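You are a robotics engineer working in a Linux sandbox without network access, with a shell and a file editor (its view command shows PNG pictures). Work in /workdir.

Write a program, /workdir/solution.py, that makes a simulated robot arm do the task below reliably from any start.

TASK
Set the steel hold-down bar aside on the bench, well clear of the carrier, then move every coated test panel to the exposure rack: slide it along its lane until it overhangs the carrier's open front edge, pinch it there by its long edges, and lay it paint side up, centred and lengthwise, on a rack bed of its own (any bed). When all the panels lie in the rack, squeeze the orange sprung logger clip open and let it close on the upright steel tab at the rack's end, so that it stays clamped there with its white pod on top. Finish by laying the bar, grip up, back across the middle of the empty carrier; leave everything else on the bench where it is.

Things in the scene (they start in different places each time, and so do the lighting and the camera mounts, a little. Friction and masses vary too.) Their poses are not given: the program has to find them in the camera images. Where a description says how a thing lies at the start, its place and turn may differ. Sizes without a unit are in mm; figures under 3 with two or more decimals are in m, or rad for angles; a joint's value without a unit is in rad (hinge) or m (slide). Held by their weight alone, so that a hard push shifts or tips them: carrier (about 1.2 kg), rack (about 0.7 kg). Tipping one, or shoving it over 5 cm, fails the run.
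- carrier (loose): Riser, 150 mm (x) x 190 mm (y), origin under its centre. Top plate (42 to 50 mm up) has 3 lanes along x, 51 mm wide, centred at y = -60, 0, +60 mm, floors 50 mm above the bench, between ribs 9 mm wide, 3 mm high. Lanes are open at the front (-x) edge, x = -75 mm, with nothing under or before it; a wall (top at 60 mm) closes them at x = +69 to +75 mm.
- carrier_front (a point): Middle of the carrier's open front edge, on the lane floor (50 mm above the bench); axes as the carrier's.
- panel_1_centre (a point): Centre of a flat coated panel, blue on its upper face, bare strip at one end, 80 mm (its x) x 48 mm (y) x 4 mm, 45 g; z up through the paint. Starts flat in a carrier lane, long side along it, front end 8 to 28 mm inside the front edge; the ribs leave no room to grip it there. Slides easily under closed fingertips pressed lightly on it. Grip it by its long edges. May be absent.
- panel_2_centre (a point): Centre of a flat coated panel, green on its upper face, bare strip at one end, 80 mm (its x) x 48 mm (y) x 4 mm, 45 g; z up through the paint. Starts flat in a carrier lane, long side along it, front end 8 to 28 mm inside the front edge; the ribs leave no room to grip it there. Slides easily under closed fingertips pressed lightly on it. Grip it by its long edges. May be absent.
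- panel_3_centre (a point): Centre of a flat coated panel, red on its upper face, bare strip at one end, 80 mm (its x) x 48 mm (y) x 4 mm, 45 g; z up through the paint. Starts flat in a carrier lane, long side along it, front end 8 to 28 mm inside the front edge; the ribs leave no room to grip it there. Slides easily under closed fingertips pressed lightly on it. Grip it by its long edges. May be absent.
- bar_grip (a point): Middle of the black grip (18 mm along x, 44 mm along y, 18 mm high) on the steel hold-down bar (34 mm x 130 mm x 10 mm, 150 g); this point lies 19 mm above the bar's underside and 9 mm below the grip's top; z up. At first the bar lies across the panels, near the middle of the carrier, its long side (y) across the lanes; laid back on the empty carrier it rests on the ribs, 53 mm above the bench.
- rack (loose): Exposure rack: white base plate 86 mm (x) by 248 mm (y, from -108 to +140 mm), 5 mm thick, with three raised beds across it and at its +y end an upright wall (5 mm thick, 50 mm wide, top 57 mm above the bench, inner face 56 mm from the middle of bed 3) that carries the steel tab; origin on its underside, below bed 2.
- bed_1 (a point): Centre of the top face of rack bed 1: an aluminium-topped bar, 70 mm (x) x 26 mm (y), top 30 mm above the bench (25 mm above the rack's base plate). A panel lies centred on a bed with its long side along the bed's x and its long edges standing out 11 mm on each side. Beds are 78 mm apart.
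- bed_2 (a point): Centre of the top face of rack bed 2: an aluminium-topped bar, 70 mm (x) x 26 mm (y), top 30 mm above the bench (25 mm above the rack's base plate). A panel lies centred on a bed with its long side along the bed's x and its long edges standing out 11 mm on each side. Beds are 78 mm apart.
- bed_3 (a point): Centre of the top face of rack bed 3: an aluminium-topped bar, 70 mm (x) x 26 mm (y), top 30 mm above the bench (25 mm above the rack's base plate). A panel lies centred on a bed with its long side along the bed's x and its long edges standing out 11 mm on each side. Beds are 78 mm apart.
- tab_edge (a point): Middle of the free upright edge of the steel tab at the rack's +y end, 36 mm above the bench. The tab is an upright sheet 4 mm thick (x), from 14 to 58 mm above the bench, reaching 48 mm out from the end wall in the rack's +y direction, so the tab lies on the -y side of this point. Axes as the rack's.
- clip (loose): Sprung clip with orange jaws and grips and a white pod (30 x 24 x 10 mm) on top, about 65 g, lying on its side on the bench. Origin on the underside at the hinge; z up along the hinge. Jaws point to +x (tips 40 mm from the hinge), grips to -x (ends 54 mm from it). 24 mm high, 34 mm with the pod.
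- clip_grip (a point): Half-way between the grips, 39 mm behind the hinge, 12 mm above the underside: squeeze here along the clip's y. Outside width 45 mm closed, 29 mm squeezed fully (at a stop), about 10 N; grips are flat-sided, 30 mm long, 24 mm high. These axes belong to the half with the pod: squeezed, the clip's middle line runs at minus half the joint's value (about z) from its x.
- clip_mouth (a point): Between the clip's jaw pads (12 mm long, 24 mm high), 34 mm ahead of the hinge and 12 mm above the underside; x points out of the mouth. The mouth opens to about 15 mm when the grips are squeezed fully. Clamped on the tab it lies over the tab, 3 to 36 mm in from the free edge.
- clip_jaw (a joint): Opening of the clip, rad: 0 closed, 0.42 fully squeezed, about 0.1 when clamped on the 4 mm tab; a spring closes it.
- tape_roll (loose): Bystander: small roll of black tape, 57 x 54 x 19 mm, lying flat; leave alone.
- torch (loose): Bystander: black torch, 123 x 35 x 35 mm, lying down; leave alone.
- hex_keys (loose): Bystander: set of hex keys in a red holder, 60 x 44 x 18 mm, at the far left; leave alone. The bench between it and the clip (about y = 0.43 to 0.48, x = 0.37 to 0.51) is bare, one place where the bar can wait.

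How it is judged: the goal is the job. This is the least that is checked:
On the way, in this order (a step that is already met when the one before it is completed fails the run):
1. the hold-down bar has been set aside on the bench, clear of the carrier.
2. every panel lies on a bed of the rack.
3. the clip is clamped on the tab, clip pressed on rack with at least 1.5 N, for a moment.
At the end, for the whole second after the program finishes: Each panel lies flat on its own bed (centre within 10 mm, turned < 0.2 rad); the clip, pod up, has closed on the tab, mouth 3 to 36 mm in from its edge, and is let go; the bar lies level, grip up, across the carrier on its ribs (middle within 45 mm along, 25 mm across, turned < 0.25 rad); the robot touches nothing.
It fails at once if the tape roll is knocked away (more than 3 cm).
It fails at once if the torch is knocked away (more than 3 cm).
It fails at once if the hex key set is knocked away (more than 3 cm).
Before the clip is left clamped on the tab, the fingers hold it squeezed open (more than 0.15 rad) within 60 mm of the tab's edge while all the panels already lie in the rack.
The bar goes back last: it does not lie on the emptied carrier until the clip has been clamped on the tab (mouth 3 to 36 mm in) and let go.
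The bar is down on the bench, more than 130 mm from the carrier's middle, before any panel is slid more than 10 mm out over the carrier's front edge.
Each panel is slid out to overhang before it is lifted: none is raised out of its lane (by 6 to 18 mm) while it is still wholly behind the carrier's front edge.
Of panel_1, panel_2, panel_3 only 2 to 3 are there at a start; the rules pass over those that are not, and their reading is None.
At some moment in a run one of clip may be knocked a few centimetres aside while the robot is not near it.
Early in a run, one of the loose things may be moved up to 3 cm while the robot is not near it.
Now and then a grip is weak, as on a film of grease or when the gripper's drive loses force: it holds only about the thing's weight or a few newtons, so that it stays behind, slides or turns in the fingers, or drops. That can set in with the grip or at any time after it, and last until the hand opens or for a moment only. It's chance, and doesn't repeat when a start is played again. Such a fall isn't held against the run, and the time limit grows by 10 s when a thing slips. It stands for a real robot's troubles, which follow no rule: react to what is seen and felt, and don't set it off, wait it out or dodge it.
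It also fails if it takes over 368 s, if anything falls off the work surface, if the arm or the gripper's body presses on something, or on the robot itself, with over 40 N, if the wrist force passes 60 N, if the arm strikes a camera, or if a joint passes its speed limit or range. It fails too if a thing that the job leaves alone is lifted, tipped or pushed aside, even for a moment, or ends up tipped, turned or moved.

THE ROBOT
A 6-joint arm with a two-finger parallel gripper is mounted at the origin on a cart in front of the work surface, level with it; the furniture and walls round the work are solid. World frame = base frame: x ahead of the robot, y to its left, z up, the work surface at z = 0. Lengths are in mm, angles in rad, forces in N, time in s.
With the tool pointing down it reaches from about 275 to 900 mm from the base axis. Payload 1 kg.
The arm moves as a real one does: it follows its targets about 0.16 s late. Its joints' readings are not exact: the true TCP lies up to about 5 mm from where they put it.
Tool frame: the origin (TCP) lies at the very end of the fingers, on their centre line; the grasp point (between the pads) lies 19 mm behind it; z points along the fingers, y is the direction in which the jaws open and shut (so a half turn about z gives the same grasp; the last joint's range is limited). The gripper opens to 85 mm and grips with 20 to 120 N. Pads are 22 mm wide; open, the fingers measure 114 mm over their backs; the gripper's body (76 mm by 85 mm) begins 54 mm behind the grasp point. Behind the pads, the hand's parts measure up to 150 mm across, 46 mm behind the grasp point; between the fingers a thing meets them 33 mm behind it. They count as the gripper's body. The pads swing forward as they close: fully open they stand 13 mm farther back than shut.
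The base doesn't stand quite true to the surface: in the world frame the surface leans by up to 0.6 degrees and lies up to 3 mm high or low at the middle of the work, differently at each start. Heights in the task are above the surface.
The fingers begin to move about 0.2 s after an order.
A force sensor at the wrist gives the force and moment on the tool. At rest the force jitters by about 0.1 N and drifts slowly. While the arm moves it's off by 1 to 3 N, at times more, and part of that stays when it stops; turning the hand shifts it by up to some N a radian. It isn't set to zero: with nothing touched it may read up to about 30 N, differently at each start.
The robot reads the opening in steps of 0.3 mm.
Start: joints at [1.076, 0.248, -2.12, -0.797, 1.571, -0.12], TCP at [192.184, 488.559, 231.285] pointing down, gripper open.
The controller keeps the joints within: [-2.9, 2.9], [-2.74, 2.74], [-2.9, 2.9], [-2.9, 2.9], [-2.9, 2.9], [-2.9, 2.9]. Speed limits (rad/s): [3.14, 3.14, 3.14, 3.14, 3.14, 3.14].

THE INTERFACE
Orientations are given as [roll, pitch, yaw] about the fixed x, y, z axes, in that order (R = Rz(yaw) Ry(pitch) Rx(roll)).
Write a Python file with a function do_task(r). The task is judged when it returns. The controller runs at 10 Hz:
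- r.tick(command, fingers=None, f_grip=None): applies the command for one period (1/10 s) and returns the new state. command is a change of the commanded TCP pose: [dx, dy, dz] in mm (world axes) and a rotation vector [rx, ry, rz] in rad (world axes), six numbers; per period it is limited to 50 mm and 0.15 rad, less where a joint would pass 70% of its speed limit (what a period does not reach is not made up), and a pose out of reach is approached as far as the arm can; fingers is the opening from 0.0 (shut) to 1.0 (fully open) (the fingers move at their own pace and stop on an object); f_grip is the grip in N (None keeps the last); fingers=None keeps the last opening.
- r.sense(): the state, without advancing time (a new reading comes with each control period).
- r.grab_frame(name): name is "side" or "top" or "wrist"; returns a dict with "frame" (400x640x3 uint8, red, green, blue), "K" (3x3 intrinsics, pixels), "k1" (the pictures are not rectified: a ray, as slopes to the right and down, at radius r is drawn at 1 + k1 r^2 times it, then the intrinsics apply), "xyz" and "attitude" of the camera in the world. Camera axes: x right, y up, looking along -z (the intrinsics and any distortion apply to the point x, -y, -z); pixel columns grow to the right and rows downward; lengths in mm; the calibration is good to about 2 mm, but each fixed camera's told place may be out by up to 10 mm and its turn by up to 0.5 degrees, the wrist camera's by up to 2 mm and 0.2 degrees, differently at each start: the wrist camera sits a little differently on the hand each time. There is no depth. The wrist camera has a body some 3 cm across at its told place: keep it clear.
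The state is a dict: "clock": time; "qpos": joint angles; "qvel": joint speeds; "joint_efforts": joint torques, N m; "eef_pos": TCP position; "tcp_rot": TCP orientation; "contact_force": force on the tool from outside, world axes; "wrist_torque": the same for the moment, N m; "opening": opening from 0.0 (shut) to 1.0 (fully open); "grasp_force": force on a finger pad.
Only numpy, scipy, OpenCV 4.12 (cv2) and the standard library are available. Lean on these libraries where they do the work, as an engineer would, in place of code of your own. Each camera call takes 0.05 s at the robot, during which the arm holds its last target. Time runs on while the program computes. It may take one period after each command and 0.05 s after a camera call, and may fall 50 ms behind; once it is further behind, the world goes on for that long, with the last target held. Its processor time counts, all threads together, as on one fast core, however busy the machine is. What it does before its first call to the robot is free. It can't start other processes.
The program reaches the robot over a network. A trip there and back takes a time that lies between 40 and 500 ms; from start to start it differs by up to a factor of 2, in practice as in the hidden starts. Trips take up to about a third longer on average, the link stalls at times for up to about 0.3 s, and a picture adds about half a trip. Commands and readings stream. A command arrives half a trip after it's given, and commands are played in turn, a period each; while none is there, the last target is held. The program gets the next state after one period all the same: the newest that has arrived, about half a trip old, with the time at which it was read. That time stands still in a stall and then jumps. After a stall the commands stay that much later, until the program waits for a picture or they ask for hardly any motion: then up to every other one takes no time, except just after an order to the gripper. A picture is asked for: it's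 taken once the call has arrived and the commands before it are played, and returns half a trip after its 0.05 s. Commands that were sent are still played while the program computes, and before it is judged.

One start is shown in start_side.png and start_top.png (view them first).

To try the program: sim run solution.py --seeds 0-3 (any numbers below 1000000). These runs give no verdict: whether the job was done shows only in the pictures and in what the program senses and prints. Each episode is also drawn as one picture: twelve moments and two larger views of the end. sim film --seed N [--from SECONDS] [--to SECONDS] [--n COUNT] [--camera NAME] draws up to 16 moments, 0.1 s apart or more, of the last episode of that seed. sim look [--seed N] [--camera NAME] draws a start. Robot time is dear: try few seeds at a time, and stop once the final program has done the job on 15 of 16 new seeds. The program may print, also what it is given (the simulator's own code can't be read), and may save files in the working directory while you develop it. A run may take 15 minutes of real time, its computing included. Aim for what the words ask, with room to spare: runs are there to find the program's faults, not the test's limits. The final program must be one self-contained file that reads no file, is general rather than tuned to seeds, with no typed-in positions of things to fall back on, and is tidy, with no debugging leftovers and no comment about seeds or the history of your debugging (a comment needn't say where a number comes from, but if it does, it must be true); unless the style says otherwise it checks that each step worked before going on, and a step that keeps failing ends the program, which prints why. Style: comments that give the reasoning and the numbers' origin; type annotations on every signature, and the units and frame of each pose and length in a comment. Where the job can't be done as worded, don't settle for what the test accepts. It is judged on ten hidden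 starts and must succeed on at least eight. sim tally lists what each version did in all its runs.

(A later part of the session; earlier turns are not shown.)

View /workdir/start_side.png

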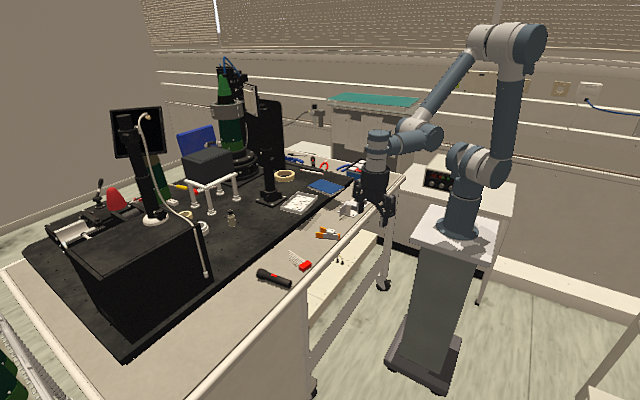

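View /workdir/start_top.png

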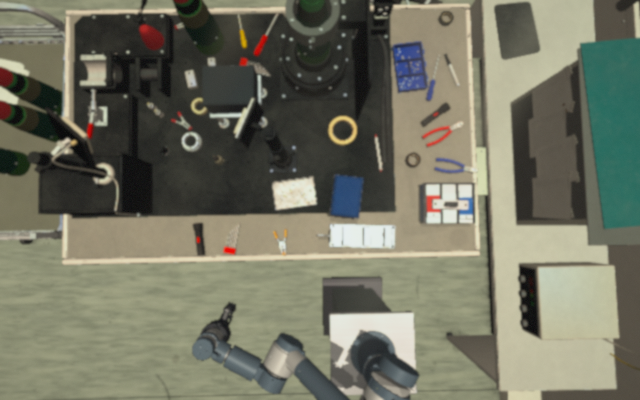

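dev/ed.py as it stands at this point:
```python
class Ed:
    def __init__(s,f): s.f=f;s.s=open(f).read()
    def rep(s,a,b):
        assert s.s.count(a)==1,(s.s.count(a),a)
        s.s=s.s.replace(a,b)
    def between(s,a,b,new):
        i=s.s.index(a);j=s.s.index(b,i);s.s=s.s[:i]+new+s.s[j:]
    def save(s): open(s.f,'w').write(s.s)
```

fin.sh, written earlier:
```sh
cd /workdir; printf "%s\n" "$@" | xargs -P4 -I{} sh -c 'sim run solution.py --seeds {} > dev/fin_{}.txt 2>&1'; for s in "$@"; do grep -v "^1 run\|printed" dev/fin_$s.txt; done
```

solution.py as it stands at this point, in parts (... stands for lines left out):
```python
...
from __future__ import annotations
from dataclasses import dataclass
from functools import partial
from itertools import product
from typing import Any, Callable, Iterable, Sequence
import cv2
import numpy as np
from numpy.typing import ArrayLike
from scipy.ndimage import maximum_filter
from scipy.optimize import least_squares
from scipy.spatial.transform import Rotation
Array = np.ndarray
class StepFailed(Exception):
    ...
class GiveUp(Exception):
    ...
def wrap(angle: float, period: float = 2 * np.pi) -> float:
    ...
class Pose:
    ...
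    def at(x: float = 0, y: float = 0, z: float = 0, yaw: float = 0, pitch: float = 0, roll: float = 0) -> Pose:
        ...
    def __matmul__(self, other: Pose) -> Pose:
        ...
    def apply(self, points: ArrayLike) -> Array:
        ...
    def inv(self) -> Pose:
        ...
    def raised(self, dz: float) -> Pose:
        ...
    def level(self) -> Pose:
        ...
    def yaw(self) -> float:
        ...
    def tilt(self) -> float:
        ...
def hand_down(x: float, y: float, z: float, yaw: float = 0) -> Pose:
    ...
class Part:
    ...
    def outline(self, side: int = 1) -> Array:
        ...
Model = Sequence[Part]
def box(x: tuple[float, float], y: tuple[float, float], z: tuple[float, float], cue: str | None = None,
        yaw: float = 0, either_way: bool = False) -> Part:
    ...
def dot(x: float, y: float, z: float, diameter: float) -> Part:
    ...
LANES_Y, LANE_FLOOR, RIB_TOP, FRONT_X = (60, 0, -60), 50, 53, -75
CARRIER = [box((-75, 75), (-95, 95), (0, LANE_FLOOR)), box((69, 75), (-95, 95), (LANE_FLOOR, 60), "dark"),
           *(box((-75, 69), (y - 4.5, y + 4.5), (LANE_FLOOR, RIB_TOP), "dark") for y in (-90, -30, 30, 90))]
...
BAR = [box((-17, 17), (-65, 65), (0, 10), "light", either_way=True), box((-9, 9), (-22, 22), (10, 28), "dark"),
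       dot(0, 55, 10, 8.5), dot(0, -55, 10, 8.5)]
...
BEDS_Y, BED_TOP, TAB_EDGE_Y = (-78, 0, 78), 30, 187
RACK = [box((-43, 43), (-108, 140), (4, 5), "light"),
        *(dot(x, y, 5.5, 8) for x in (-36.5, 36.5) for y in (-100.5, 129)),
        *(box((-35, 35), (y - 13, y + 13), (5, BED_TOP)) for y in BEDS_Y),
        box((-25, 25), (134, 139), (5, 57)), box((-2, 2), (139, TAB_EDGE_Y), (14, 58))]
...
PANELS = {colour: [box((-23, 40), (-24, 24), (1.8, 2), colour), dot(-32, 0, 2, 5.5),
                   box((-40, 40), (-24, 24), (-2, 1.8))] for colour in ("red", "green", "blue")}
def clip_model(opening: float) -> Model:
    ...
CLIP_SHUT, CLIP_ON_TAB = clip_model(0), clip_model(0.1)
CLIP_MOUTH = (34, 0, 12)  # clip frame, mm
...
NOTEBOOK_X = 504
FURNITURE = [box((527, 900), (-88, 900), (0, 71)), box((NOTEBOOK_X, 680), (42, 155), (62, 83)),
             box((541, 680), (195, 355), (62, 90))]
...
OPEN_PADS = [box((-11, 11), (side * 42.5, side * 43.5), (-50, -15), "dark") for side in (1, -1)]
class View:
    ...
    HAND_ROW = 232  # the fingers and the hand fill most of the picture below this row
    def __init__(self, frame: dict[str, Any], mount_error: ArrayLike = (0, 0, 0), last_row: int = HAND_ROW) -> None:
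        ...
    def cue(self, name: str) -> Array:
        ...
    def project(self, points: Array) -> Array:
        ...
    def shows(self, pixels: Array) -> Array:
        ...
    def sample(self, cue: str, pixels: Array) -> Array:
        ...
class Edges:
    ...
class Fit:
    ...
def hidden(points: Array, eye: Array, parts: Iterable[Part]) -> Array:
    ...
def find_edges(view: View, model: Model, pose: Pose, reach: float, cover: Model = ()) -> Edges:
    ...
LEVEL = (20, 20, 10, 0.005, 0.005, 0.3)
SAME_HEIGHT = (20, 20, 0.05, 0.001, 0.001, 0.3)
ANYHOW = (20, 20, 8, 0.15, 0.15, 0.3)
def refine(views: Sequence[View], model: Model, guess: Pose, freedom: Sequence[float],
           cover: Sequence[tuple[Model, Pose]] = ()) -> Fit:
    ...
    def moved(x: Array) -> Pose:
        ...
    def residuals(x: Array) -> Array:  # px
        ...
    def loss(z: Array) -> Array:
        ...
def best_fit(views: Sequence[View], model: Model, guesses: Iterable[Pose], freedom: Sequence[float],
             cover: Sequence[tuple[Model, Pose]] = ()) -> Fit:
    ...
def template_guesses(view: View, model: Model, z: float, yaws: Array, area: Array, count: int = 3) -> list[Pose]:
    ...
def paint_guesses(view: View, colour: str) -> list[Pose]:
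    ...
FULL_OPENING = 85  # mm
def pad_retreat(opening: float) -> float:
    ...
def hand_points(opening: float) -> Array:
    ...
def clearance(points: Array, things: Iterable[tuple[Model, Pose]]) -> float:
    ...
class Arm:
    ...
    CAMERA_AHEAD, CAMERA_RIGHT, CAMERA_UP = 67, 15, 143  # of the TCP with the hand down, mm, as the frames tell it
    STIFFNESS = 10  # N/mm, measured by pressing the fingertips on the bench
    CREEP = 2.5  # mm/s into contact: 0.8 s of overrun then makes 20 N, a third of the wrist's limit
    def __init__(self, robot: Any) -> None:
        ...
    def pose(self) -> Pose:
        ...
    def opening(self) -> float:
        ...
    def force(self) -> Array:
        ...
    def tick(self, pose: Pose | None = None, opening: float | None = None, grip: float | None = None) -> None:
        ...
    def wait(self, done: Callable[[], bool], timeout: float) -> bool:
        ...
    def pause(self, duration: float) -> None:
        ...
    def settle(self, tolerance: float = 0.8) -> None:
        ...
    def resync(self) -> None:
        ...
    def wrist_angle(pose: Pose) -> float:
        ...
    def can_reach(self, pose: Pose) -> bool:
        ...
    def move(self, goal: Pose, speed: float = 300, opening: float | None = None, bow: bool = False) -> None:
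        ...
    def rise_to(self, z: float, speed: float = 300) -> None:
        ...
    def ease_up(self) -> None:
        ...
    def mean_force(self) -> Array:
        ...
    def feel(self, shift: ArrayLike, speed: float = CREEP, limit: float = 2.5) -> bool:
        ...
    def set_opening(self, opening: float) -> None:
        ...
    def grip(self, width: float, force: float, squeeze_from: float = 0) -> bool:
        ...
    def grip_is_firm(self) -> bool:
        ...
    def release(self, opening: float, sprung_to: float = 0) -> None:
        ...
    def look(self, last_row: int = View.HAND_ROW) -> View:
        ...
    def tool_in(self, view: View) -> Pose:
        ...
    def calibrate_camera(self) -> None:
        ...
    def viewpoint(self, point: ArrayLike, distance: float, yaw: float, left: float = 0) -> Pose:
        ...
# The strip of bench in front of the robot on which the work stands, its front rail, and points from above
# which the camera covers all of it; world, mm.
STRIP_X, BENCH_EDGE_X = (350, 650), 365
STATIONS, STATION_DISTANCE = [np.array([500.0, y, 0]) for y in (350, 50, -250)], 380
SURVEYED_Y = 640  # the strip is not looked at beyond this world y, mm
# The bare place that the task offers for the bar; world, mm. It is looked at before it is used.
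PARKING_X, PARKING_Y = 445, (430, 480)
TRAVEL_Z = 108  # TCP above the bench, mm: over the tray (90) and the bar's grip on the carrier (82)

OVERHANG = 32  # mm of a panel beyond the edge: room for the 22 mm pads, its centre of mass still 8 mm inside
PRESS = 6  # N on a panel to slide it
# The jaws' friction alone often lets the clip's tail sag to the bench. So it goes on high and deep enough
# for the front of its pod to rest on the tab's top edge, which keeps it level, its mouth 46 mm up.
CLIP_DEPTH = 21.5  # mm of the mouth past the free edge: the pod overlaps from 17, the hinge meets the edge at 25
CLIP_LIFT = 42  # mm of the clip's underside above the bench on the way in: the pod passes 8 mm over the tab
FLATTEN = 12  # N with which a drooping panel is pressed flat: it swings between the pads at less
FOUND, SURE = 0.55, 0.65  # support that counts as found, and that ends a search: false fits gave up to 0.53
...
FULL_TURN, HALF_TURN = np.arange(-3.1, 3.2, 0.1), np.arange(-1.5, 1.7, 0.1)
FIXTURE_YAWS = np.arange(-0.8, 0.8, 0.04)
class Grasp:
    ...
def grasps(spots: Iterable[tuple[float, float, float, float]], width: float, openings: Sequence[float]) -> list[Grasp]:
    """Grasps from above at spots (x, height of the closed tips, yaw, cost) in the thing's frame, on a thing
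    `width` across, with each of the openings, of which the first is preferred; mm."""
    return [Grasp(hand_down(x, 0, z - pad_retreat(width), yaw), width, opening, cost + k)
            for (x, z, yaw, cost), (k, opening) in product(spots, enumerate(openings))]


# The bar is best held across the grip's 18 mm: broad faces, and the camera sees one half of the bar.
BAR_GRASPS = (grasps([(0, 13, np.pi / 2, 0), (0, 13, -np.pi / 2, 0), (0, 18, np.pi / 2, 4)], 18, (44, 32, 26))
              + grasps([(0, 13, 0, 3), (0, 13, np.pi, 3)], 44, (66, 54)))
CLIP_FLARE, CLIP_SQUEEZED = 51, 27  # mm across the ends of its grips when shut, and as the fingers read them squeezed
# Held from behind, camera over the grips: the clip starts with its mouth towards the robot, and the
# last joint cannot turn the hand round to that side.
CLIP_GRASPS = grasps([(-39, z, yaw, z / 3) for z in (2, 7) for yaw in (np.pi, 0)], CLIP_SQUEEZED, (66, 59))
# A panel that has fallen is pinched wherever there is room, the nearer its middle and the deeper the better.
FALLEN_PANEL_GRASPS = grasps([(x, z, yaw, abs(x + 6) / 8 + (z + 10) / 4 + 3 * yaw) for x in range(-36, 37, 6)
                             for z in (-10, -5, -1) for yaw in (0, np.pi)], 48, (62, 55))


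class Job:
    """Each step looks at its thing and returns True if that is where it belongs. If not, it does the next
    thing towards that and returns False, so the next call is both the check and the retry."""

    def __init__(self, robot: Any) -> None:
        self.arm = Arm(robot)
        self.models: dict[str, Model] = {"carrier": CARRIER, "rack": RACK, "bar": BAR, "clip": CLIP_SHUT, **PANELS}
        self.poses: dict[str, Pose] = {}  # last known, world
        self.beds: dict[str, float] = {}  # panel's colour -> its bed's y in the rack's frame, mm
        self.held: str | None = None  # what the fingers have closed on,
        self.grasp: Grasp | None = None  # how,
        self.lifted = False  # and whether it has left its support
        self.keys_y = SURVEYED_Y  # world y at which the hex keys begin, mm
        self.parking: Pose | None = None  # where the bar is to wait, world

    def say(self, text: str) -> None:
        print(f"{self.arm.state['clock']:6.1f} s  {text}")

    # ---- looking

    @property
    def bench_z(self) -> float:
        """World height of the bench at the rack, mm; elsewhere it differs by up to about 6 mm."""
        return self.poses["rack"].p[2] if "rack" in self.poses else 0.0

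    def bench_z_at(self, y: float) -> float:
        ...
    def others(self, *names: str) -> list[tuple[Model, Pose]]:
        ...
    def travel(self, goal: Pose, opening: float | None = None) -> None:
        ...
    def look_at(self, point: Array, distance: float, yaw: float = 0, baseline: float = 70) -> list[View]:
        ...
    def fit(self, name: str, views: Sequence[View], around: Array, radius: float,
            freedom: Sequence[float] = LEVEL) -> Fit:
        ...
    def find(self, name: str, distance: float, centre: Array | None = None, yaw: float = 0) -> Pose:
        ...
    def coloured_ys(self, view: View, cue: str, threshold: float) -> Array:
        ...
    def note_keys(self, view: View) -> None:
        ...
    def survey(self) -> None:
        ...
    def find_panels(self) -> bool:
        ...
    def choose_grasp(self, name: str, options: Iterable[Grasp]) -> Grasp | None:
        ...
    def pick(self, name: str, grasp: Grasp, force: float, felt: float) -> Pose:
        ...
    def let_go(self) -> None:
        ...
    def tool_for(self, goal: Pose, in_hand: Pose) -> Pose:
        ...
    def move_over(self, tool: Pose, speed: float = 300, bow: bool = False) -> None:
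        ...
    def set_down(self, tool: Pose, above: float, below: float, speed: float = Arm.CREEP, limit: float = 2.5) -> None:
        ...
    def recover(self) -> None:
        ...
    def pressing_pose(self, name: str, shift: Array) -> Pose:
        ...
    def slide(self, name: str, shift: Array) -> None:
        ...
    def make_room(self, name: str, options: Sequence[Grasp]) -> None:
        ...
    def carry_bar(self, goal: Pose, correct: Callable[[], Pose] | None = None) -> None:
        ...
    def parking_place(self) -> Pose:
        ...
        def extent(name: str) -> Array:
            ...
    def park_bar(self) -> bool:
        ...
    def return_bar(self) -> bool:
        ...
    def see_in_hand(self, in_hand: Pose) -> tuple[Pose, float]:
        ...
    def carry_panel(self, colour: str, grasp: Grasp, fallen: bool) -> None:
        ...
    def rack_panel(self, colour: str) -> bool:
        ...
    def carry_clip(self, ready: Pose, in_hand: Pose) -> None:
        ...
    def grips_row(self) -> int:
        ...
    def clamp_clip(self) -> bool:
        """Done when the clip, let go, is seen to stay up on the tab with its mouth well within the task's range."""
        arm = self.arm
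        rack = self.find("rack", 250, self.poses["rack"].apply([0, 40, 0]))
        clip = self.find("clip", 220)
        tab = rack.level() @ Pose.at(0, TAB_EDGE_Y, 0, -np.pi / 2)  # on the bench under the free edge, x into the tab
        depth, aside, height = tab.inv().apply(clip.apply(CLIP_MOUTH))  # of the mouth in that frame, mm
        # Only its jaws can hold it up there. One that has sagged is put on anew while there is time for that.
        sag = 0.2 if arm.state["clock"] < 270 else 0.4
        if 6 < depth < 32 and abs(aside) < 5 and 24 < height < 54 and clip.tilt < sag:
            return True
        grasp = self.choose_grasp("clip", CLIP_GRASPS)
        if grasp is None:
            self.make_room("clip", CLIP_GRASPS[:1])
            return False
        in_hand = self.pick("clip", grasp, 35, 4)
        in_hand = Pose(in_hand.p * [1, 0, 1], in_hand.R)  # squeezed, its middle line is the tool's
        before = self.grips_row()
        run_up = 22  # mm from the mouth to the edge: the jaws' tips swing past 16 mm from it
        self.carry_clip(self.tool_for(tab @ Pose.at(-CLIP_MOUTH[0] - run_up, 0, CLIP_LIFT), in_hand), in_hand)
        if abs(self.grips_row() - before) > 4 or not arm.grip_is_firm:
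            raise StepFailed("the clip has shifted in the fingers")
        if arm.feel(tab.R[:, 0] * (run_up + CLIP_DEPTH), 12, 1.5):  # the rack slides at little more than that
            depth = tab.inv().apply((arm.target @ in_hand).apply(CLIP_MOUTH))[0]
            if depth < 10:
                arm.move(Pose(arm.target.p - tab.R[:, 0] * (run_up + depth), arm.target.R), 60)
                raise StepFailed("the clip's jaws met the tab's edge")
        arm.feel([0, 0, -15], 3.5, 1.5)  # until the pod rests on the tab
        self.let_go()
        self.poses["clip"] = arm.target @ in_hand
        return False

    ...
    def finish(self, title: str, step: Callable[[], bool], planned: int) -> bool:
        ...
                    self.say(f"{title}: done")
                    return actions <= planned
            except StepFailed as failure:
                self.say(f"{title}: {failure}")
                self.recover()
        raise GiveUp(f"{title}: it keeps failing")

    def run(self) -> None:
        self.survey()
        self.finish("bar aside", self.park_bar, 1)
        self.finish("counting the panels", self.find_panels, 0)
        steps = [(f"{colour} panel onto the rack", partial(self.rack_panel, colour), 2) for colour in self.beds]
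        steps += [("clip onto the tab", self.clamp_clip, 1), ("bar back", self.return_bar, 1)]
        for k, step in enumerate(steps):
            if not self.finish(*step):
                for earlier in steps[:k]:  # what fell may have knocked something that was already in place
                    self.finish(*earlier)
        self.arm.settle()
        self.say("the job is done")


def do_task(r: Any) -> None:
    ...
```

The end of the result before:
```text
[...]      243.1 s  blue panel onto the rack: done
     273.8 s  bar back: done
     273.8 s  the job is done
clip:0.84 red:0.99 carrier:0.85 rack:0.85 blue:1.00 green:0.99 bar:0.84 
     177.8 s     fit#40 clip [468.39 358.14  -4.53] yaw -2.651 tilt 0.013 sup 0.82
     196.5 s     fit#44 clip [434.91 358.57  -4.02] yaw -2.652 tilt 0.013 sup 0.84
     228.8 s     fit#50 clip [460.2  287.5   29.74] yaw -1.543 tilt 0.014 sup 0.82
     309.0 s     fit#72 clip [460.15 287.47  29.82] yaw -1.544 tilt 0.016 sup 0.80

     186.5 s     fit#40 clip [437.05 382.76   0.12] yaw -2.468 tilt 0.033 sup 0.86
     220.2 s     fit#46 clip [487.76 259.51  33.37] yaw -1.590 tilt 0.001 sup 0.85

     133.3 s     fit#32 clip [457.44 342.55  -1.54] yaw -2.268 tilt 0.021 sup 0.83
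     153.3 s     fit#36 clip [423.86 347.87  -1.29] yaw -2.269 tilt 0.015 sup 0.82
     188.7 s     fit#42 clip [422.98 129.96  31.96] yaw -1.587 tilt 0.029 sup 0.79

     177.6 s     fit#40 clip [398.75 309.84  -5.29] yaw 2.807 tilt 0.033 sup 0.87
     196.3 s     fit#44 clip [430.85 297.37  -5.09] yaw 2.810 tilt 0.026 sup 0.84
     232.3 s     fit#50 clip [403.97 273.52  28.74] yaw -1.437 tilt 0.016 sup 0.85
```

```bash
cd /workdir/dev; cat > e6.py <<'E'
from ed import Ed
e=Ed('part2.py')
e.rep('''TRAVEL_Z = 108''','''TIME_LIMIT = 368  # s
TRAVEL_Z = 108''')
e.rep('''    # ---- looking
''','''    @property
    def time_left(self) -> float:
        """s"""
        return TIME_LIMIT - self.arm.state["clock"]

    # ---- looking
''')
e.rep('''put on anew while there is time for that.
        sag = 0.2 if arm.state["clock"] < 270 else 0.4
''','''put on anew while there is time for that
        # and for the bar, which together take about 75 s.
        sag = 0.2 if self.time_left > 100 else 0.4
''')
e.rep('''                    self.finish(*earlier)
''','''                    if self.time_left > 15:  # a look takes up to 8 s
                        self.finish(*earlier)
''')
e.rep('''    def run(self) -> None:
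''','''    def run(self) -> None:
        """The steps in the task's order. A panel takes two actions, a slide and a carry; the others one."""
''')
e.save()
E
python3 e6.py; cd ..; cat dev/part1.py dev/part2.py > solution.py; awk 'length>120' solution.py; grep -n -i "dbg\|seed" solution.py; sed -n '/    # ---- the bar/,$p' solution.py
```

```bash
cd /workdir; bash dev/fin.sh $(seq 201 216) | grep -v "onto the rack: done\|counting the panels: done\|drawn"; sim tally | tail -1
```

```text
    # ---- the bar

    def carry_bar(self, goal: Pose, correct: Callable[[], Pose] | None = None) -> None:
        """Lays the bar at `goal` (world), or at the pose that correct() gives once it is above that."""
        bar, grasp = self.poses["bar"], self.choose_grasp("bar", BAR_GRASPS)
        if grasp is None:
            raise StepFailed("there is no room to grip the bar")
        in_hand = self.pick("bar", grasp, 60, 0 if bar.tilt < 0.1 else 6)
        gripped = self.arm.target
        height = self.bench_z + 97  # of the bar's underside, world, mm: its ends swing over the notebook
        self.arm.ease_up()
        self.arm.rise_to(gripped.p[2] + height - bar.p[2], 150)
        if not self.arm.grip_is_firm:  # dropped on the way, it would knock the panels off their beds
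            self.set_down(gripped, 19, 9, 4)
            raise StepFailed("the bar did not come up firmly held")
        self.arm.move(self.tool_for(goal.raised(height - goal.p[2]), in_hand), bow=True)
        tool = self.tool_for(correct() if correct else goal, in_hand)
        self.move_over(tool)
        self.set_down(tool, 19, 9, 4)  # from that high, as it may have slid 15 mm down the pads unnoticed
        self.poses["bar"] = self.arm.target @ in_hand

    def parking_place(self) -> Pose:
        """The bar lies along x in the middle of a gap between the things on the strip: between the clip and the
        hex keys if that is wide enough, else in the widest. To be called from above the place the task offers,
        for a last look at those two, which may have been moved since the survey."""
        def extent(name: str) -> Array:
            return self.poses[name].apply(np.vstack([part.outline() for part in self.models[name]]))[:, 1]

        view = self.arm.look(last_row=290)  # the black hand hides part of that, but adds no colour
        clip, rack = np.r_[extent("clip"), self.coloured_ys(view, "orange", 0.5)], extent("rack")
        self.note_keys(view)
        # Gaps in world y, mm. Their margins leave room for the fingers round the clip, the carrier and bed 1,
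        # and for the clamped clip's tail; the bar's middle keeps 170 from the carrier's.
        gaps = np.array([(clip.max() + 25, min(self.keys_y, PARKING_Y[1] + 50)),
                         (max(extent("carrier").max() + 30, self.poses["carrier"].p[1] + 153), rack.min() - 15),
                         (rack.max() + 90, clip.min() - 25)])
        widths = gaps[:, 1] - gaps[:, 0]
        y = gaps[0 if widths[0] > 34 + 20 else widths.argmax()].mean()  # the bar's width, and 10 mm either side
        self.parking = Pose.at(PARKING_X, y, self.bench_z_at(y), np.pi / 2)
        return self.parking

    def park_bar(self) -> bool:
        """Done when the bar lies level at its parking place, within 15 mm across and 30 mm along itself."""
        bar = self.find("bar", 210)
        if self.parking:
            error = self.parking.inv() @ bar
            if (np.abs(error.p) < [15, 30, 12]).all() and error.tilt < 0.1 and abs(wrap(error.yaw, np.pi)) < 0.3:
                return True
        self.carry_bar(Pose.at(PARKING_X, np.mean(PARKING_Y), self.bench_z, np.pi / 2), self.parking_place)
        return False

    def return_bar(self) -> bool:
        """Done when the bar lies on the ribs within about half of what the task allows."""
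        bar = self.find("bar", 230)
        goal = self.poses["carrier"] @ Pose.at(z=RIB_TOP)
        error = goal.inv() @ bar
        if (np.abs(error.p) < [20, 12, 5]).all() and error.tilt < 0.1 and abs(wrap(error.yaw, np.pi)) < 0.12:
            return True
        self.carry_bar(goal)
        return False

    # ---- the panels

    def see_in_hand(self, in_hand: Pose) -> tuple[Pose, float]:
        """Where the held panel now is in the tool frame, and by how much it has swung from `in_hand`, rad.
        Between flat pads it can only slide along them and swing about the jaws' axis; if it is not seen,
        it hangs straight down. A change within one picture's error, 3.5 mm and 0.1 rad, is ignored."""
        view = self.arm.look(last_row=290)  # all of it shows between the pads
        tool, model = self.arm.tool_in(view), self.models[self.held]
        freedom = (10, 1, 10, 0.02, 0.3, 0.02)
        fit = refine([view], model, tool @ in_hand, freedom)
        if fit.support < 0.7:
            pivot = Pose.at(*in_hand.inv().p * [1, 0, 0])
            swung = [tool @ in_hand @ pivot @ Pose.at(pitch=swing) @ pivot.inv()
                     for swing in np.arange(-0.6, 1.5, 0.15)]
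            fit = best_fit([view], model, [fit.pose, *swung], freedom)
        if fit.support < FOUND:
            return in_hand, np.pi / 2
        change = (tool @ in_hand).inv() @ fit.pose
        if np.linalg.norm(change.p) < 3.5 and change.tilt < 0.1:
            return in_hand, 0
        return in_hand @ change, change.tilt

    def carry_panel(self, colour: str, grasp: Grasp, fallen: bool) -> None:
        """Pinches a panel and lays it on its bed, looking at it in the hand after the lift and above the bed."""
        arm = self.arm
        in_hand = self.pick(colour, grasp, 40, 6 if fallen else 0)
        pinched = arm.target
        # 26 mm above the lane floor, the fingertips clear the ribs and the rack's wall.
        lift = max(self.bench_z + LANE_FLOOR + 28 - self.poses[colour].p[2], 10)
        arm.ease_up()
        arm.rise_to(pinched.p[2] + lift, 100)
        seen, droop = self.see_in_hand(in_hand)
        if droop > 0.2 or not arm.grip_is_firm:  # back to where it lay
            if droop < 0.1:
                self.set_down(pinched @ in_hand @ seen.inv(), 4, 3)
            else:
                self.set_down(pinched, min(lift, 30), 0.5, 8, FLATTEN)
            raise StepFailed("the panel did not come up firmly held")
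        in_hand = seen
        if fallen:  # getting it out from among the beds can shift the rack
            self.find("rack", 250)
        bed = self.poses["rack"] @ Pose.at(0, self.beds[colour], BED_TOP + 2)
        # The notebook may hang over a bed's far end: the panel comes down 18 mm in front of it and goes in low.
        short = bed @ Pose.at(-max(bed.p[0] + 40 + 18 - NOTEBOOK_X, 0))
        self.move_over(self.tool_for(short, in_hand), 250, bow=True)
        seen, droop = self.see_in_hand(in_hand)
        if droop > 0.9:
            raise StepFailed("the panel hangs from the fingers")
        if droop < 0.1:
            in_hand = seen
        above = 12 + 60 * np.sin(droop) * (droop > 0.1)  # mm that keep its lower end off the bed
        if short.p[0] < bed.p[0]:
            arm.move(self.tool_for(short, in_hand).raised(above), 150)
        tool = self.tool_for(bed, in_hand)
        arm.move(tool.raised(above), 150)
        if droop < 0.1:
            self.set_down(tool, 3.5, 4)
        else:
            self.set_down(tool, above - 4, 1, 8, FLATTEN)
        self.poses[colour] = arm.target @ in_hand

    def rack_panel(self, colour: str) -> bool:
        """Done when the panel lies on its bed within two thirds of what the task allows. In the carrier it is
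        slid out and then pinched; anywhere else it has fallen, and is picked up as it lies."""
        carrier = self.poses["carrier"]
        x, y, _ = carrier.inv().apply(self.poses[colour].p)  # carrier's frame, mm
        if abs(x) < 75 and abs(y) < 95:  # from high enough to measure the carrier as well
            panel = self.find(colour, 290, carrier.apply([-12, y / 2, LANE_FLOOR]), carrier.yaw)
        else:
            panel = self.find(colour, 240)
        error = (self.poses["rack"] @ Pose.at(0, self.beds[colour], BED_TOP + 2)).inv() @ panel
        carrier = self.poses["carrier"]
        in_carrier = carrier.inv() @ panel
        if np.hypot(*error.p[:2]) < 6.5 and abs(error.p[2]) < 4 and max(abs(wrap(error.yaw, np.pi)), error.tilt) < 0.12:
            return True
        x, y, z = in_carrier.p
        if FRONT_X - 3 < x < 75 and abs(y) < 95 and z > LANE_FLOOR - 3:
            overhang = FRONT_X - x + 40
            in_lane = abs(wrap(in_carrier.yaw, np.pi)) < 0.08 and min(abs(y - lane) for lane in LANES_Y) < 3
            if in_lane:  # the lane tells its height and tilt better than the picture does
                self.poses[colour] = carrier @ Pose.at(x, y, LANE_FLOOR + 2, in_carrier.yaw)
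            if overhang < OVERHANG - 4:
                self.slide(colour, carrier.R[:, 0] * (overhang - OVERHANG))
                return False
            if in_lane:
                # The pads pass 4.5 mm in front of the edge and reach 9 mm below the panel.
                spot = hand_down(FRONT_X - 15.5, y, LANE_FLOOR - 9 - pad_retreat(48), wrap(in_carrier.yaw, np.pi))
                self.carry_panel(colour, Grasp(self.poses[colour].inv() @ carrier @ spot, 48, 62, 0), fallen=False)
                return False
        grasp = self.choose_grasp(colour, FALLEN_PANEL_GRASPS)
        if grasp is None:
            self.make_room(colour, grasps([(x, -1, 0, 0) for x in (-30, 0, 30)], 48, (60,)))
        else:
            self.carry_panel(colour, grasp, fallen=True)
        return False

    # ---- the clip

    def carry_clip(self, ready: Pose, in_hand: Pose) -> None:
        """Takes the held clip (`in_hand`: its pose in the tool frame) to the tool pose `ready` in front of the
        tab, world. It travels 12 mm above the bench, so that it cannot tumble if it drops, unless something
        stands in the way; and it is turned only once it is clear of the tab and the slab."""
        arm, obstacles = self.arm, self.others("clip")
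        body = in_hand.apply([(x, y, z) for x in range(-55, 41, 5) for y in (-12, 0, 12) for z in (0, 12, 24)])
        points = np.vstack([body, hand_points(CLIP_SQUEEZED)])
        arm.ease_up()
        arm.rise_to(ready.p[2] - CLIP_LIFT + 12, 80)
        start = arm.target
        staging = np.array([min(ready.p[0], PARKING_X + 10), ready.p[1], start.p[2]])
        if any(clearance(Pose(start.p + part * (staging - start.p), start.R).apply(points), obstacles) < 1
               for part in np.linspace(0.2, 1, 9)) and abs(wrap(ready.yaw - start.yaw)) > 0.3:
            arm.rise_to(ready.p[2] + 45, 80)
        self.move_over(Pose(staging, start.R), 200)
        self.move_over(Pose(staging, ready.R))
        arm.rise_to(ready.p[2], 120)
        arm.move(ready, 120)

    def grips_row(self) -> int:
        """The row where the clip's orange grips end between the pads; it shifts if the clip turns or slides."""
        between_pads = self.arm.look().cue("orange")[190:330, 240:340]
        return int(np.flatnonzero(np.sum(between_pads > 0.4, 1) > 5).max(initial=0))

    def clamp_clip(self) -> bool:
        """Done when the clip, let go, is seen to stay up on the tab with its mouth well within the task's range."""
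        arm = self.arm
        rack = self.find("rack", 250, self.poses["rack"].apply([0, 40, 0]))
        clip = self.find("clip", 220)
        tab = rack.level() @ Pose.at(0, TAB_EDGE_Y, 0, -np.pi / 2)  # on the bench under the free edge, x into the tab
        depth, aside, height = tab.inv().apply(clip.apply(CLIP_MOUTH))  # of the mouth in that frame, mm
        # Only its jaws can hold it up there. One that has sagged is put on anew while there is time for that
        # and for the bar, which together take about 75 s.
        sag = 0.2 if self.time_left > 100 else 0.4
        if 6 < depth < 32 and abs(aside) < 5 and 24 < height < 54 and clip.tilt < sag:
            return True
        grasp = self.choose_grasp("clip", CLIP_GRASPS)
        if grasp is None:
            self.make_room("clip", CLIP_GRASPS[:1])
            return False
        in_hand = self.pick("clip", grasp, 35, 4)
        in_hand = Pose(in_hand.p * [1, 0, 1], in_hand.R)  # squeezed, its middle line is the tool's
        before = self.grips_row()
        run_up = 22  # mm from the mouth to the edge: the jaws' tips swing past 16 mm from it
        self.carry_clip(self.tool_for(tab @ Pose.at(-CLIP_MOUTH[0] - run_up, 0, CLIP_LIFT), in_hand), in_hand)
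        if abs(self.grips_row() - before) > 4 or not arm.grip_is_firm:
            raise StepFailed("the clip has shifted in the fingers")
        if arm.feel(tab.R[:, 0] * (run_up + CLIP_DEPTH), 12, 1.5):  # the rack slides at little more than that
            depth = tab.inv().apply((arm.target @ in_hand).apply(CLIP_MOUTH))[0]
            if depth < 10:
                arm.move(Pose(arm.target.p - tab.R[:, 0] * (run_up + depth), arm.target.R), 60)
                raise StepFailed("the clip's jaws met the tab's edge")
        arm.feel([0, 0, -15], 3.5, 1.5)  # until the pod rests on the tab
        self.let_go()
        self.poses["clip"] = arm.target @ in_hand
        return False

    # ---- the whole

    def finish(self, title: str, step: Callable[[], bool], planned: int) -> bool:
        """Repeats a step until it finds its work done. Says whether that took no more than the `planned` actions."""
        for actions in range(planned + 8):
            try:
                if step():
                    self.say(f"{title}: done")
                    return actions <= planned
            except StepFailed as failure:
                self.say(f"{title}: {failure}")
                self.recover()
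        raise GiveUp(f"{title}: it keeps failing")

    def run(self) -> None:
        """The steps in the task's order. A panel takes two actions, a slide and a carry; the others one."""
        self.survey()
        self.finish("bar aside", self.park_bar, 1)
        self.finish("counting the panels", self.find_panels, 0)
        steps = [(f"{colour} panel onto the rack", partial(self.rack_panel, colour), 2) for colour in self.beds]
        steps += [("clip onto the tab", self.clamp_clip, 1), ("bar back", self.return_bar, 1)]
        for k, step in enumerate(steps):
            if not self.finish(*step):
                for earlier in steps[:k]:  # what fell may have knocked something that was already in place
                    if self.time_left > 15:  # a look takes up to 8 s
                        self.finish(*earlier)
        self.arm.settle()
        self.say("the job is done")


def do_task(r: Any) -> None:
    """Does the job with the robot `r`, or prints why it cannot."""
    job = Job(r)
    try:
        job.run()
    except (GiveUp, StepFailed) as reason:
        job.say(f"giving up: {reason}")
```

```text
seed 201: ran (196.62 s, 15.45 s of it while the program computed)
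  peaks (forces smoothed over 0.04 s; joint_speed as a share of its limit): {'wrist_N': 8.03, 'joint_speed': 0.41}
      42.6 s  bar aside: done
     166.3 s  clip onto the tab: done
     194.6 s  bar back: done
     194.6 s  the job is done
seed 202: ran (254.34 s, 13.77 s of it while the program computed)
  peaks (forces smoothed over 0.04 s; joint_speed as a share of its limit): {'wrist_N': 9.4, 'joint_speed': 0.39}
      44.6 s  bar aside: done
     219.9 s  clip onto the tab: done
     228.0 s  the grip on the bar is weak: gripping again
     252.2 s  bar back: done
     252.2 s  the job is done
seed 203: ran (272.87 s, 17.11 s of it while the program computed)
  peaks (forces smoothed over 0.04 s; joint_speed as a share of its limit): {'wrist_N': 12.05, 'joint_speed': 0.41}
      44.3 s  bar aside: done
     178.1 s  dragging the clip clear
     233.4 s  clip onto the tab: done
     270.7 s  bar back: done
     270.7 s  the job is done
seed 204: ran (232.12 s, 13.68 s of it while the program computed)
  peaks (forces smoothed over 0.04 s; joint_speed as a share of its limit): {'wrist_N': 8.63, 'joint_speed': 0.39}
      42.5 s  bar aside: done
     146.9 s  the grip on the blue is weak: gripping again
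     204.1 s  clip onto the tab: done
     230.1 s  bar back: done
     230.1 s  the job is done
seed 205: ran (227.69 s, 13.58 s of it while the program computed)
  peaks (forces smoothed over 0.04 s; joint_speed as a share of its limit): {'wrist_N': 9.14, 'joint_speed': 0.41}
      43.2 s  bar aside: done
     132.8 s  dragging the clip clear
     187.9 s  clip onto the tab: done
     225.7 s  bar back: done
     225.7 s  the job is done
seed 206: ran (269.32 s, 16.19 s of it while the program computed)
  peaks (forces smoothed over 0.04 s; joint_speed as a share of its limit): {'wrist_N': 10.48, 'joint_speed': 0.39}
      42.2 s  bar aside: done
      73.0 s  the grip on the red is weak: gripping again
      74.9 s  the grip on the red is weak: gripping again
     174.8 s  dragging the clip clear
     226.8 s  clip onto the tab: done
     267.3 s  bar back: done
     267.3 s  the job is done
seed 207: ran (235.84 s, 13.74 s of it while the program computed)
  peaks (forces smoothed over 0.04 s; joint_speed as a share of its limit): {'wrist_N': 11.65, 'joint_speed': 0.39}
      43.1 s  bar aside: done
     142.8 s  dragging the clip clear
     196.4 s  clip onto the tab: done
     233.7 s  bar back: done
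     233.7 s  the job is done
seed 208: ran (197.32 s, 11.12 s of it while the program computed)
  peaks (forces smoothed over 0.04 s; joint_speed as a share of its limit): {'wrist_N': 9.87, 'joint_speed': 0.39}
      42.2 s  bar aside: done
     166.9 s  clip onto the tab: done
     195.3 s  bar back: done
     195.3 s  the job is done
seed 209: ran (246.25 s, 13.97 s of it while the program computed)
  peaks (forces smoothed over 0.04 s; joint_speed as a share of its limit): {'wrist_N': 9.36, 'joint_speed': 0.39}
      22.7 s  the grip on the bar is weak: gripping again
      46.9 s  bar aside: done
     209.4 s  clip onto the tab: done
     244.2 s  bar back: done
     244.2 s  the job is done
seed 210: ran (200.45 s, 11.36 s of it while the program computed)
  peaks (forces smoothed over 0.04 s; joint_speed as a share of its limit): {'wrist_N': 11.0, 'joint_speed': 0.4}
      41.5 s  bar aside: done
     169.7 s  clip onto the tab: done
     198.3 s  bar back: done
     198.3 s  the job is done
seed 211: ran (254.6 s, 13.51 s of it while the program computed)
  peaks (forces smoothed over 0.04 s; joint_speed as a share of its limit): {'wrist_N': 17.69, 'joint_speed': 0.4}
      46.3 s  bar aside: done
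     222.8 s  clip onto the tab: done
     252.5 s  bar back: done
     252.5 s  the job is done
seed 212: ran (242.27 s, 13.67 s of it while the program computed)
  peaks (forces smoothed over 0.04 s; joint_speed as a share of its limit): {'wrist_N': 10.94, 'joint_speed': 0.39}
      45.5 s  bar aside: done
     143.8 s  dragging the clip clear
     199.7 s  clip onto the tab: done
     240.2 s  bar back: done
     240.2 s  the job is done
seed 213: ran (237.79 s, 13.55 s of it while the program computed)
  peaks (forces smoothed over 0.04 s; joint_speed as a share of its limit): {'wrist_N': 10.7, 'joint_speed': 0.42}
      42.7 s  bar aside: done
     148.6 s  the grip on the blue is weak: gripping again
     150.6 s  the grip on the blue is weak: gripping again
     207.3 s  clip onto the tab: done
     235.7 s  bar back: done
     235.7 s  the job is done
seed 214: ran (207.78 s, 10.82 s of it while the program computed)
  peaks (forces smoothed over 0.04 s; joint_speed as a share of its limit): {'wrist_N': 12.56, 'joint_speed': 0.4}
      22.2 s  the grip on the bar is weak: gripping again
      46.1 s  bar aside: done
     176.7 s  clip onto the tab: done
     205.7 s  bar back: done
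     205.7 s  the job is done
seed 215: ran (263.12 s, 16.29 s of it while the program computed)
  peaks (forces smoothed over 0.04 s; joint_speed as a share of its limit): {'wrist_N': 11.71, 'joint_speed': 0.4}
      46.4 s  bar aside: done
     140.0 s  dragging the clip clear
     195.2 s  clip onto the tab: done
     215.3 s  bar back: it slipped out of the fingers
     245.3 s  bar back: done
     261.1 s  clip onto the tab: done
     261.1 s  the job is done
seed 216: ran (235.35 s, 13.12 s of it while the program computed)
  peaks (forces smoothed over 0.04 s; joint_speed as a share of its limit): {'wrist_N': 10.66, 'joint_speed': 0.38}
      41.8 s  bar aside: done
     205.9 s  clip onto the tab: done
     233.2 s  bar back: done
     233.2 s  the job is done
version 56, solution.py as it stands: 16 runs, on seeds 201-216; peak wrist force 18 N, highest fall 52 mm, largest shift of a thing to be left alone 0 mm
```

```bash
cd /workdir; python3 - <<'E'
import cv2,glob,numpy as np,re
t=[]
for s in range(201,217):
    im=cv2.imread(re.search(r'picture: (\S+)',open(f'dev/fin_{s}.txt').read()).group(1))
    w=cv2.resize(im[675:1125,:600],(300,225),interpolation=cv2.INTER_AREA)
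    top=cv2.resize(im[835:985,740:1100],(540,225),interpolation=cv2.INTER_CUBIC)
    x=np.hstack([w,top]);cv2.putText(x,str(s),(5,215),0,.8,(0,255,255),2);t.append(x)
cv2.imwrite('dev/a.png',np.vstack([np.hstack(t[i:i+2]) for i in range(0,16,2)]))
E
sim film --seed 215 --from 208 --to 246 --n 16 --camera wrist; cat dev/fin_209.txt dev/fin_215.txt
```

View /workdir/dev/a.png

```text
picture: /workdir/pics/part_9_215.png
seed 209: ran (246.25 s, 13.97 s of it while the program computed)
  peaks (forces smoothed over 0.04 s; joint_speed as a share of its limit): {'wrist_N': 9.36, 'joint_speed': 0.39}
  printed:
      22.7 s  the grip on the bar is weak: gripping again
      46.9 s  bar aside: done
      55.2 s  counting the panels: done
      92.4 s  red panel onto the rack: done
     131.2 s  green panel onto the rack: done
     169.1 s  blue panel onto the rack: done
     209.4 s  clip onto the tab: done
     244.2 s  bar back: done
     244.2 s  the job is done
seed 209 drawn, picture: /workdir/pics/film_74_209.png
1 run
seed 215: ran (263.12 s, 16.29 s of it while the program computed)
  peaks (forces smoothed over 0.04 s; joint_speed as a share of its limit): {'wrist_N': 11.71, 'joint_speed': 0.4}
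  printed:
      46.4 s  bar aside: done
      55.6 s  counting the panels: done
      93.0 s  green panel onto the rack: done
     132.3 s  blue panel onto the rack: done
     140.0 s  dragging the clip clear
     195.2 s  clip onto the tab: done
     199.3 s  green panel onto the rack: done
     202.7 s  blue panel onto the rack: done
     215.3 s  bar back: it slipped out of the fingers
     245.3 s  bar back: done
     249.6 s  green panel onto the rack: done
     253.4 s  blue panel onto the rack: done
     261.1 s  clip onto the tab: done
     261.1 s  the job is done
seed 215 drawn, picture: /workdir/pics/film_80_215.png
1 run
```

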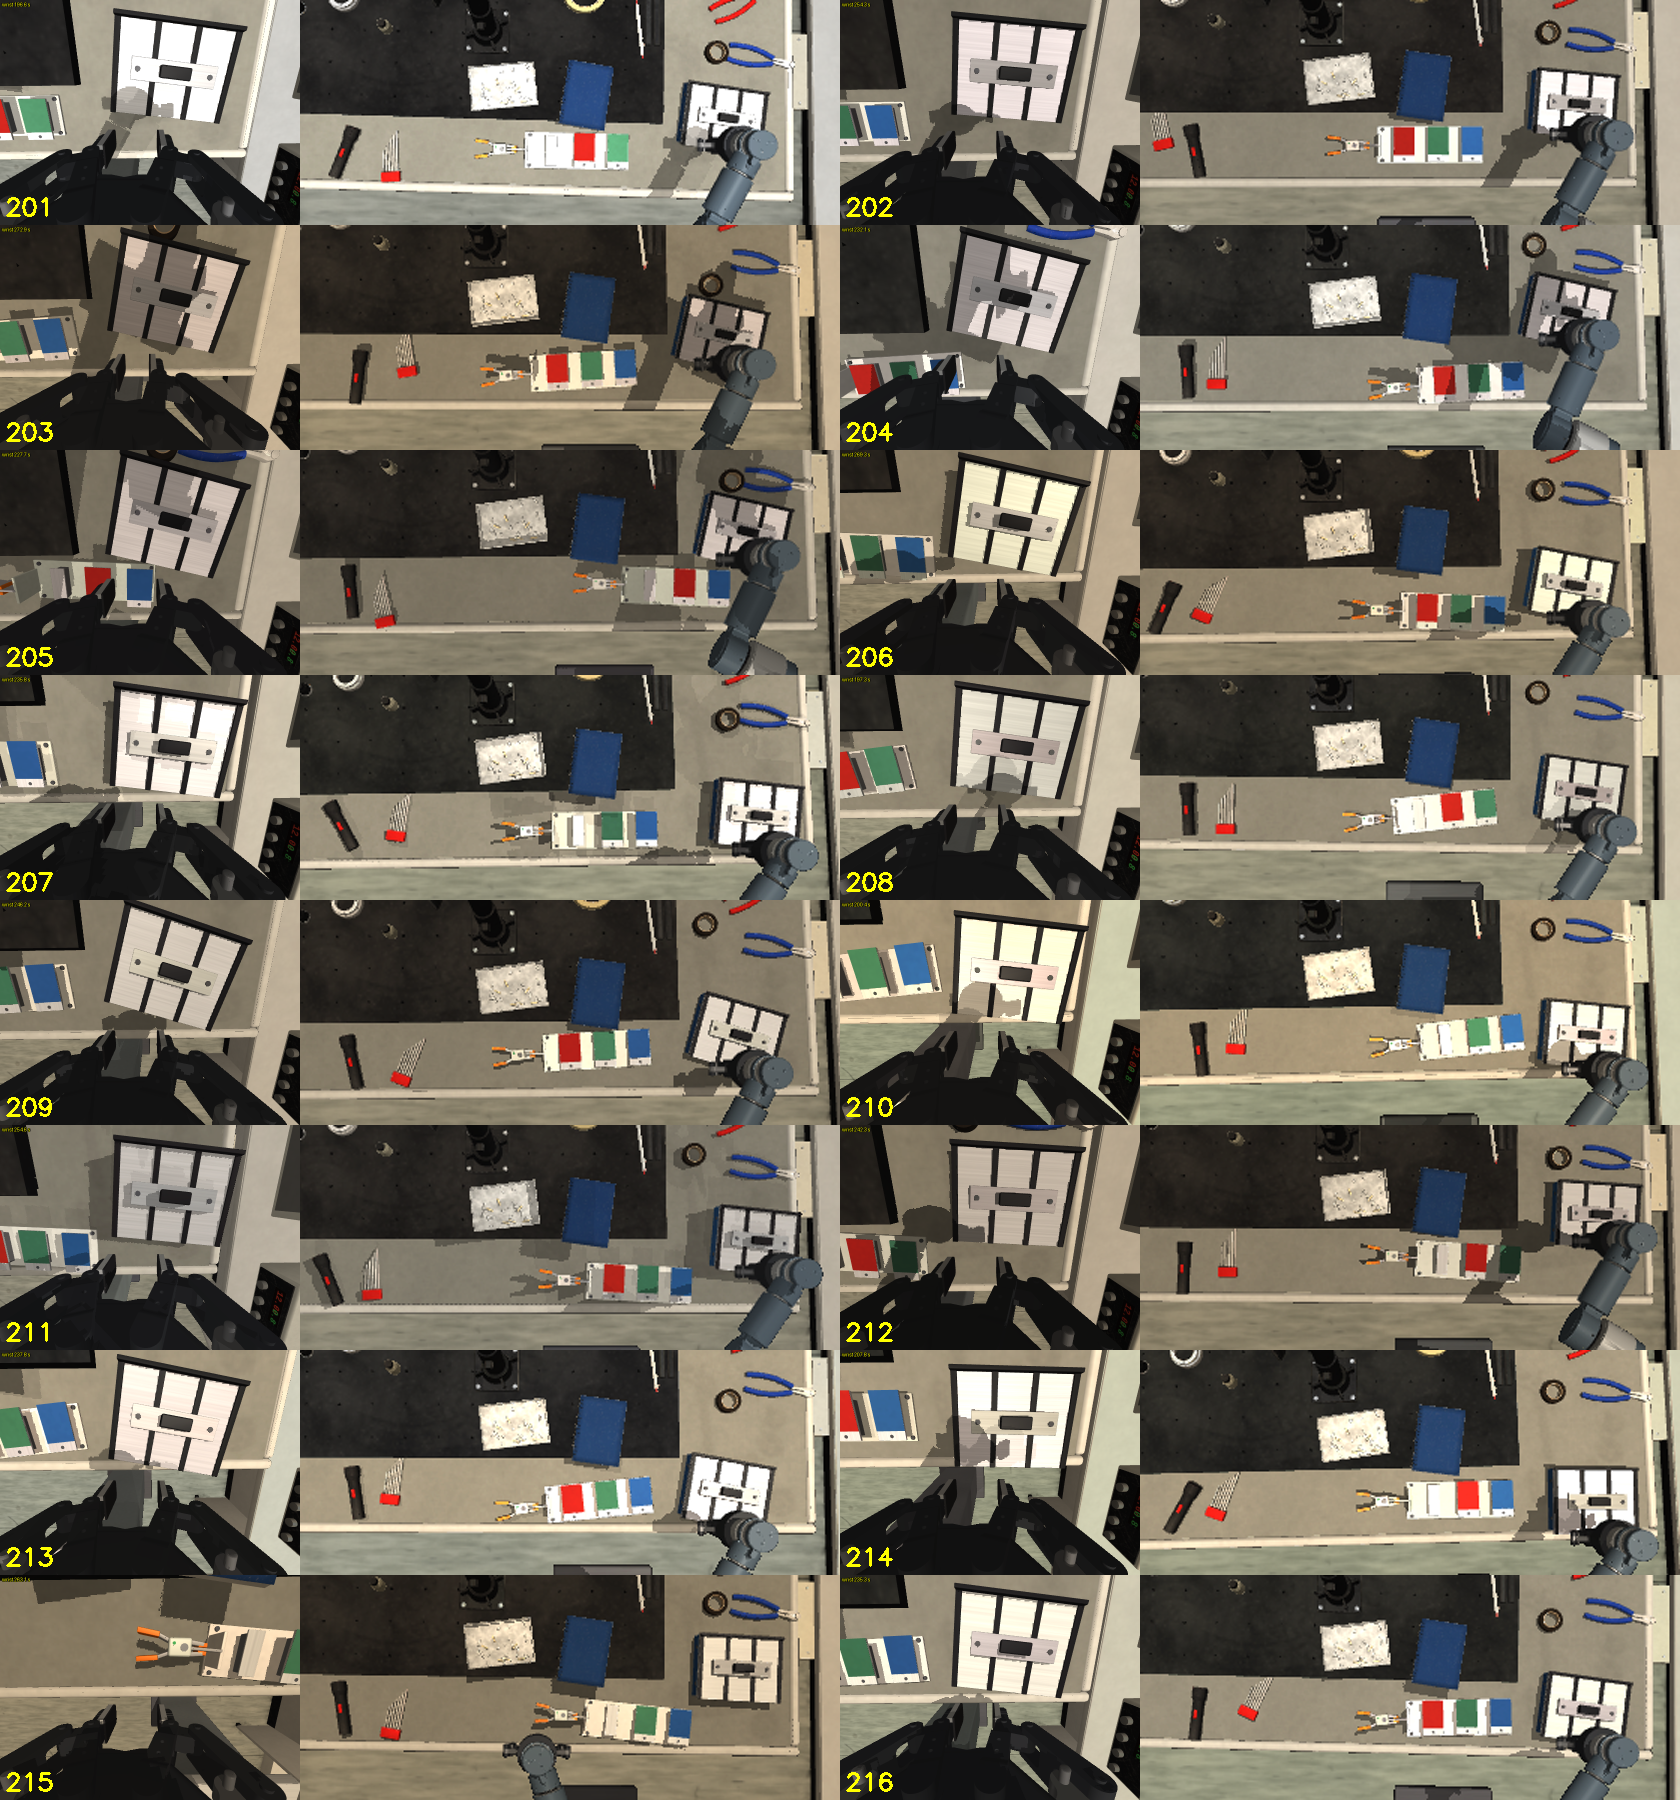

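View /workdir/pics/part_9_215.png

```bash
cd /workdir; cat dev/part1.py dev/part2.py | cmp - solution.py && echo same; grep -n "^import\|^from\|open(" solution.py; sim tally | tail -1; grep -c "is weak" dev/fin_2*.txt | grep -v ":0"; grep -l "dragging" dev/fin_2*.txt | wc -l
```

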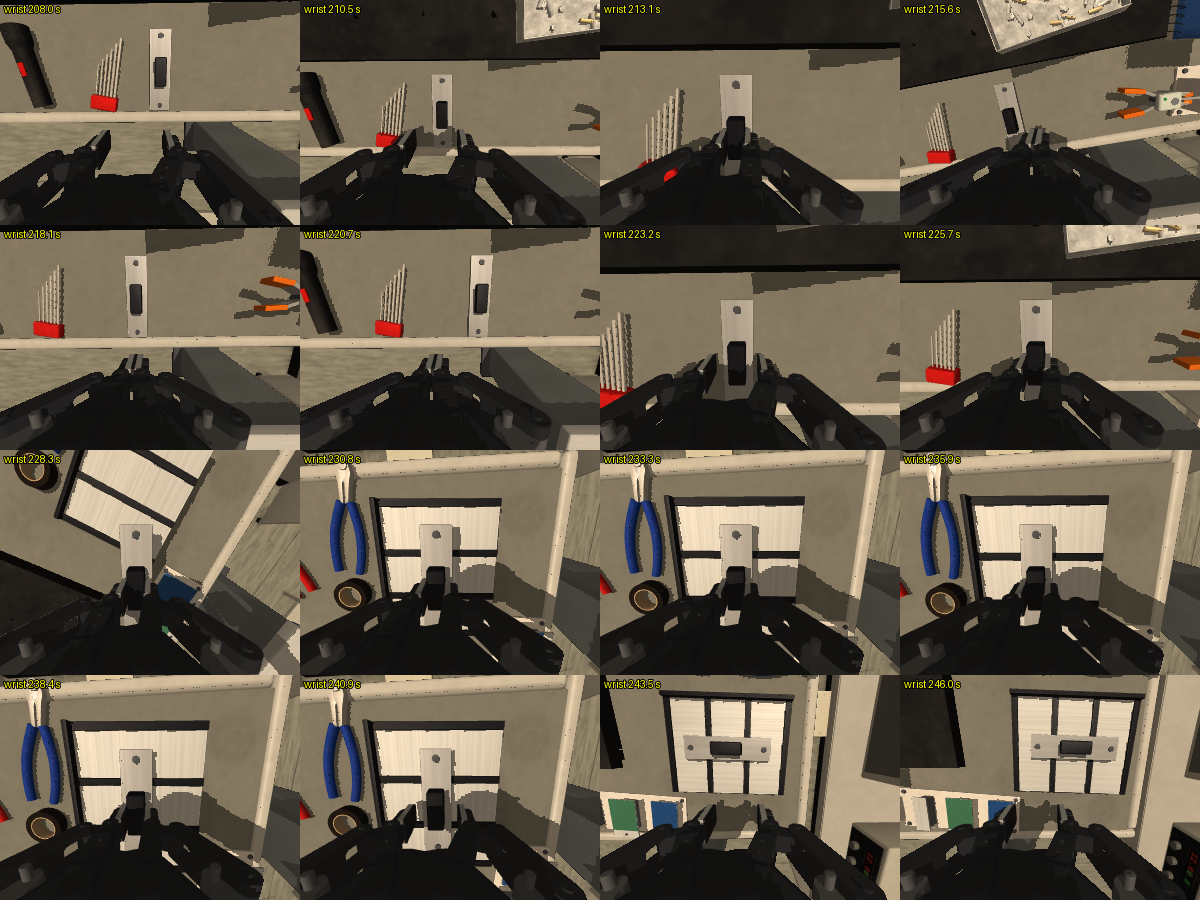

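```text
same
11:from __future__ import annotations
13:from dataclasses import dataclass
14:from functools import partial
15:from itertools import product
16:from typing import Any, Callable, Iterable, Sequence
18:import cv2
19:import numpy as np
20:from numpy.typing import ArrayLike
21:from scipy.ndimage import maximum_filter
22:from scipy.optimize import least_squares
23:from scipy.spatial.transform import Rotation
version 56, solution.py as it stands: 16 runs, on seeds 201-216; peak wrist force 18 N, highest fall 52 mm, largest shift of a thing to be left alone 0 mm
dev/fin_202.txt:1
dev/fin_204.txt:1
dev/fin_206.txt:2
dev/fin_209.txt:1
dev/fin_213.txt:2
dev/fin_214.txt:1
6
```

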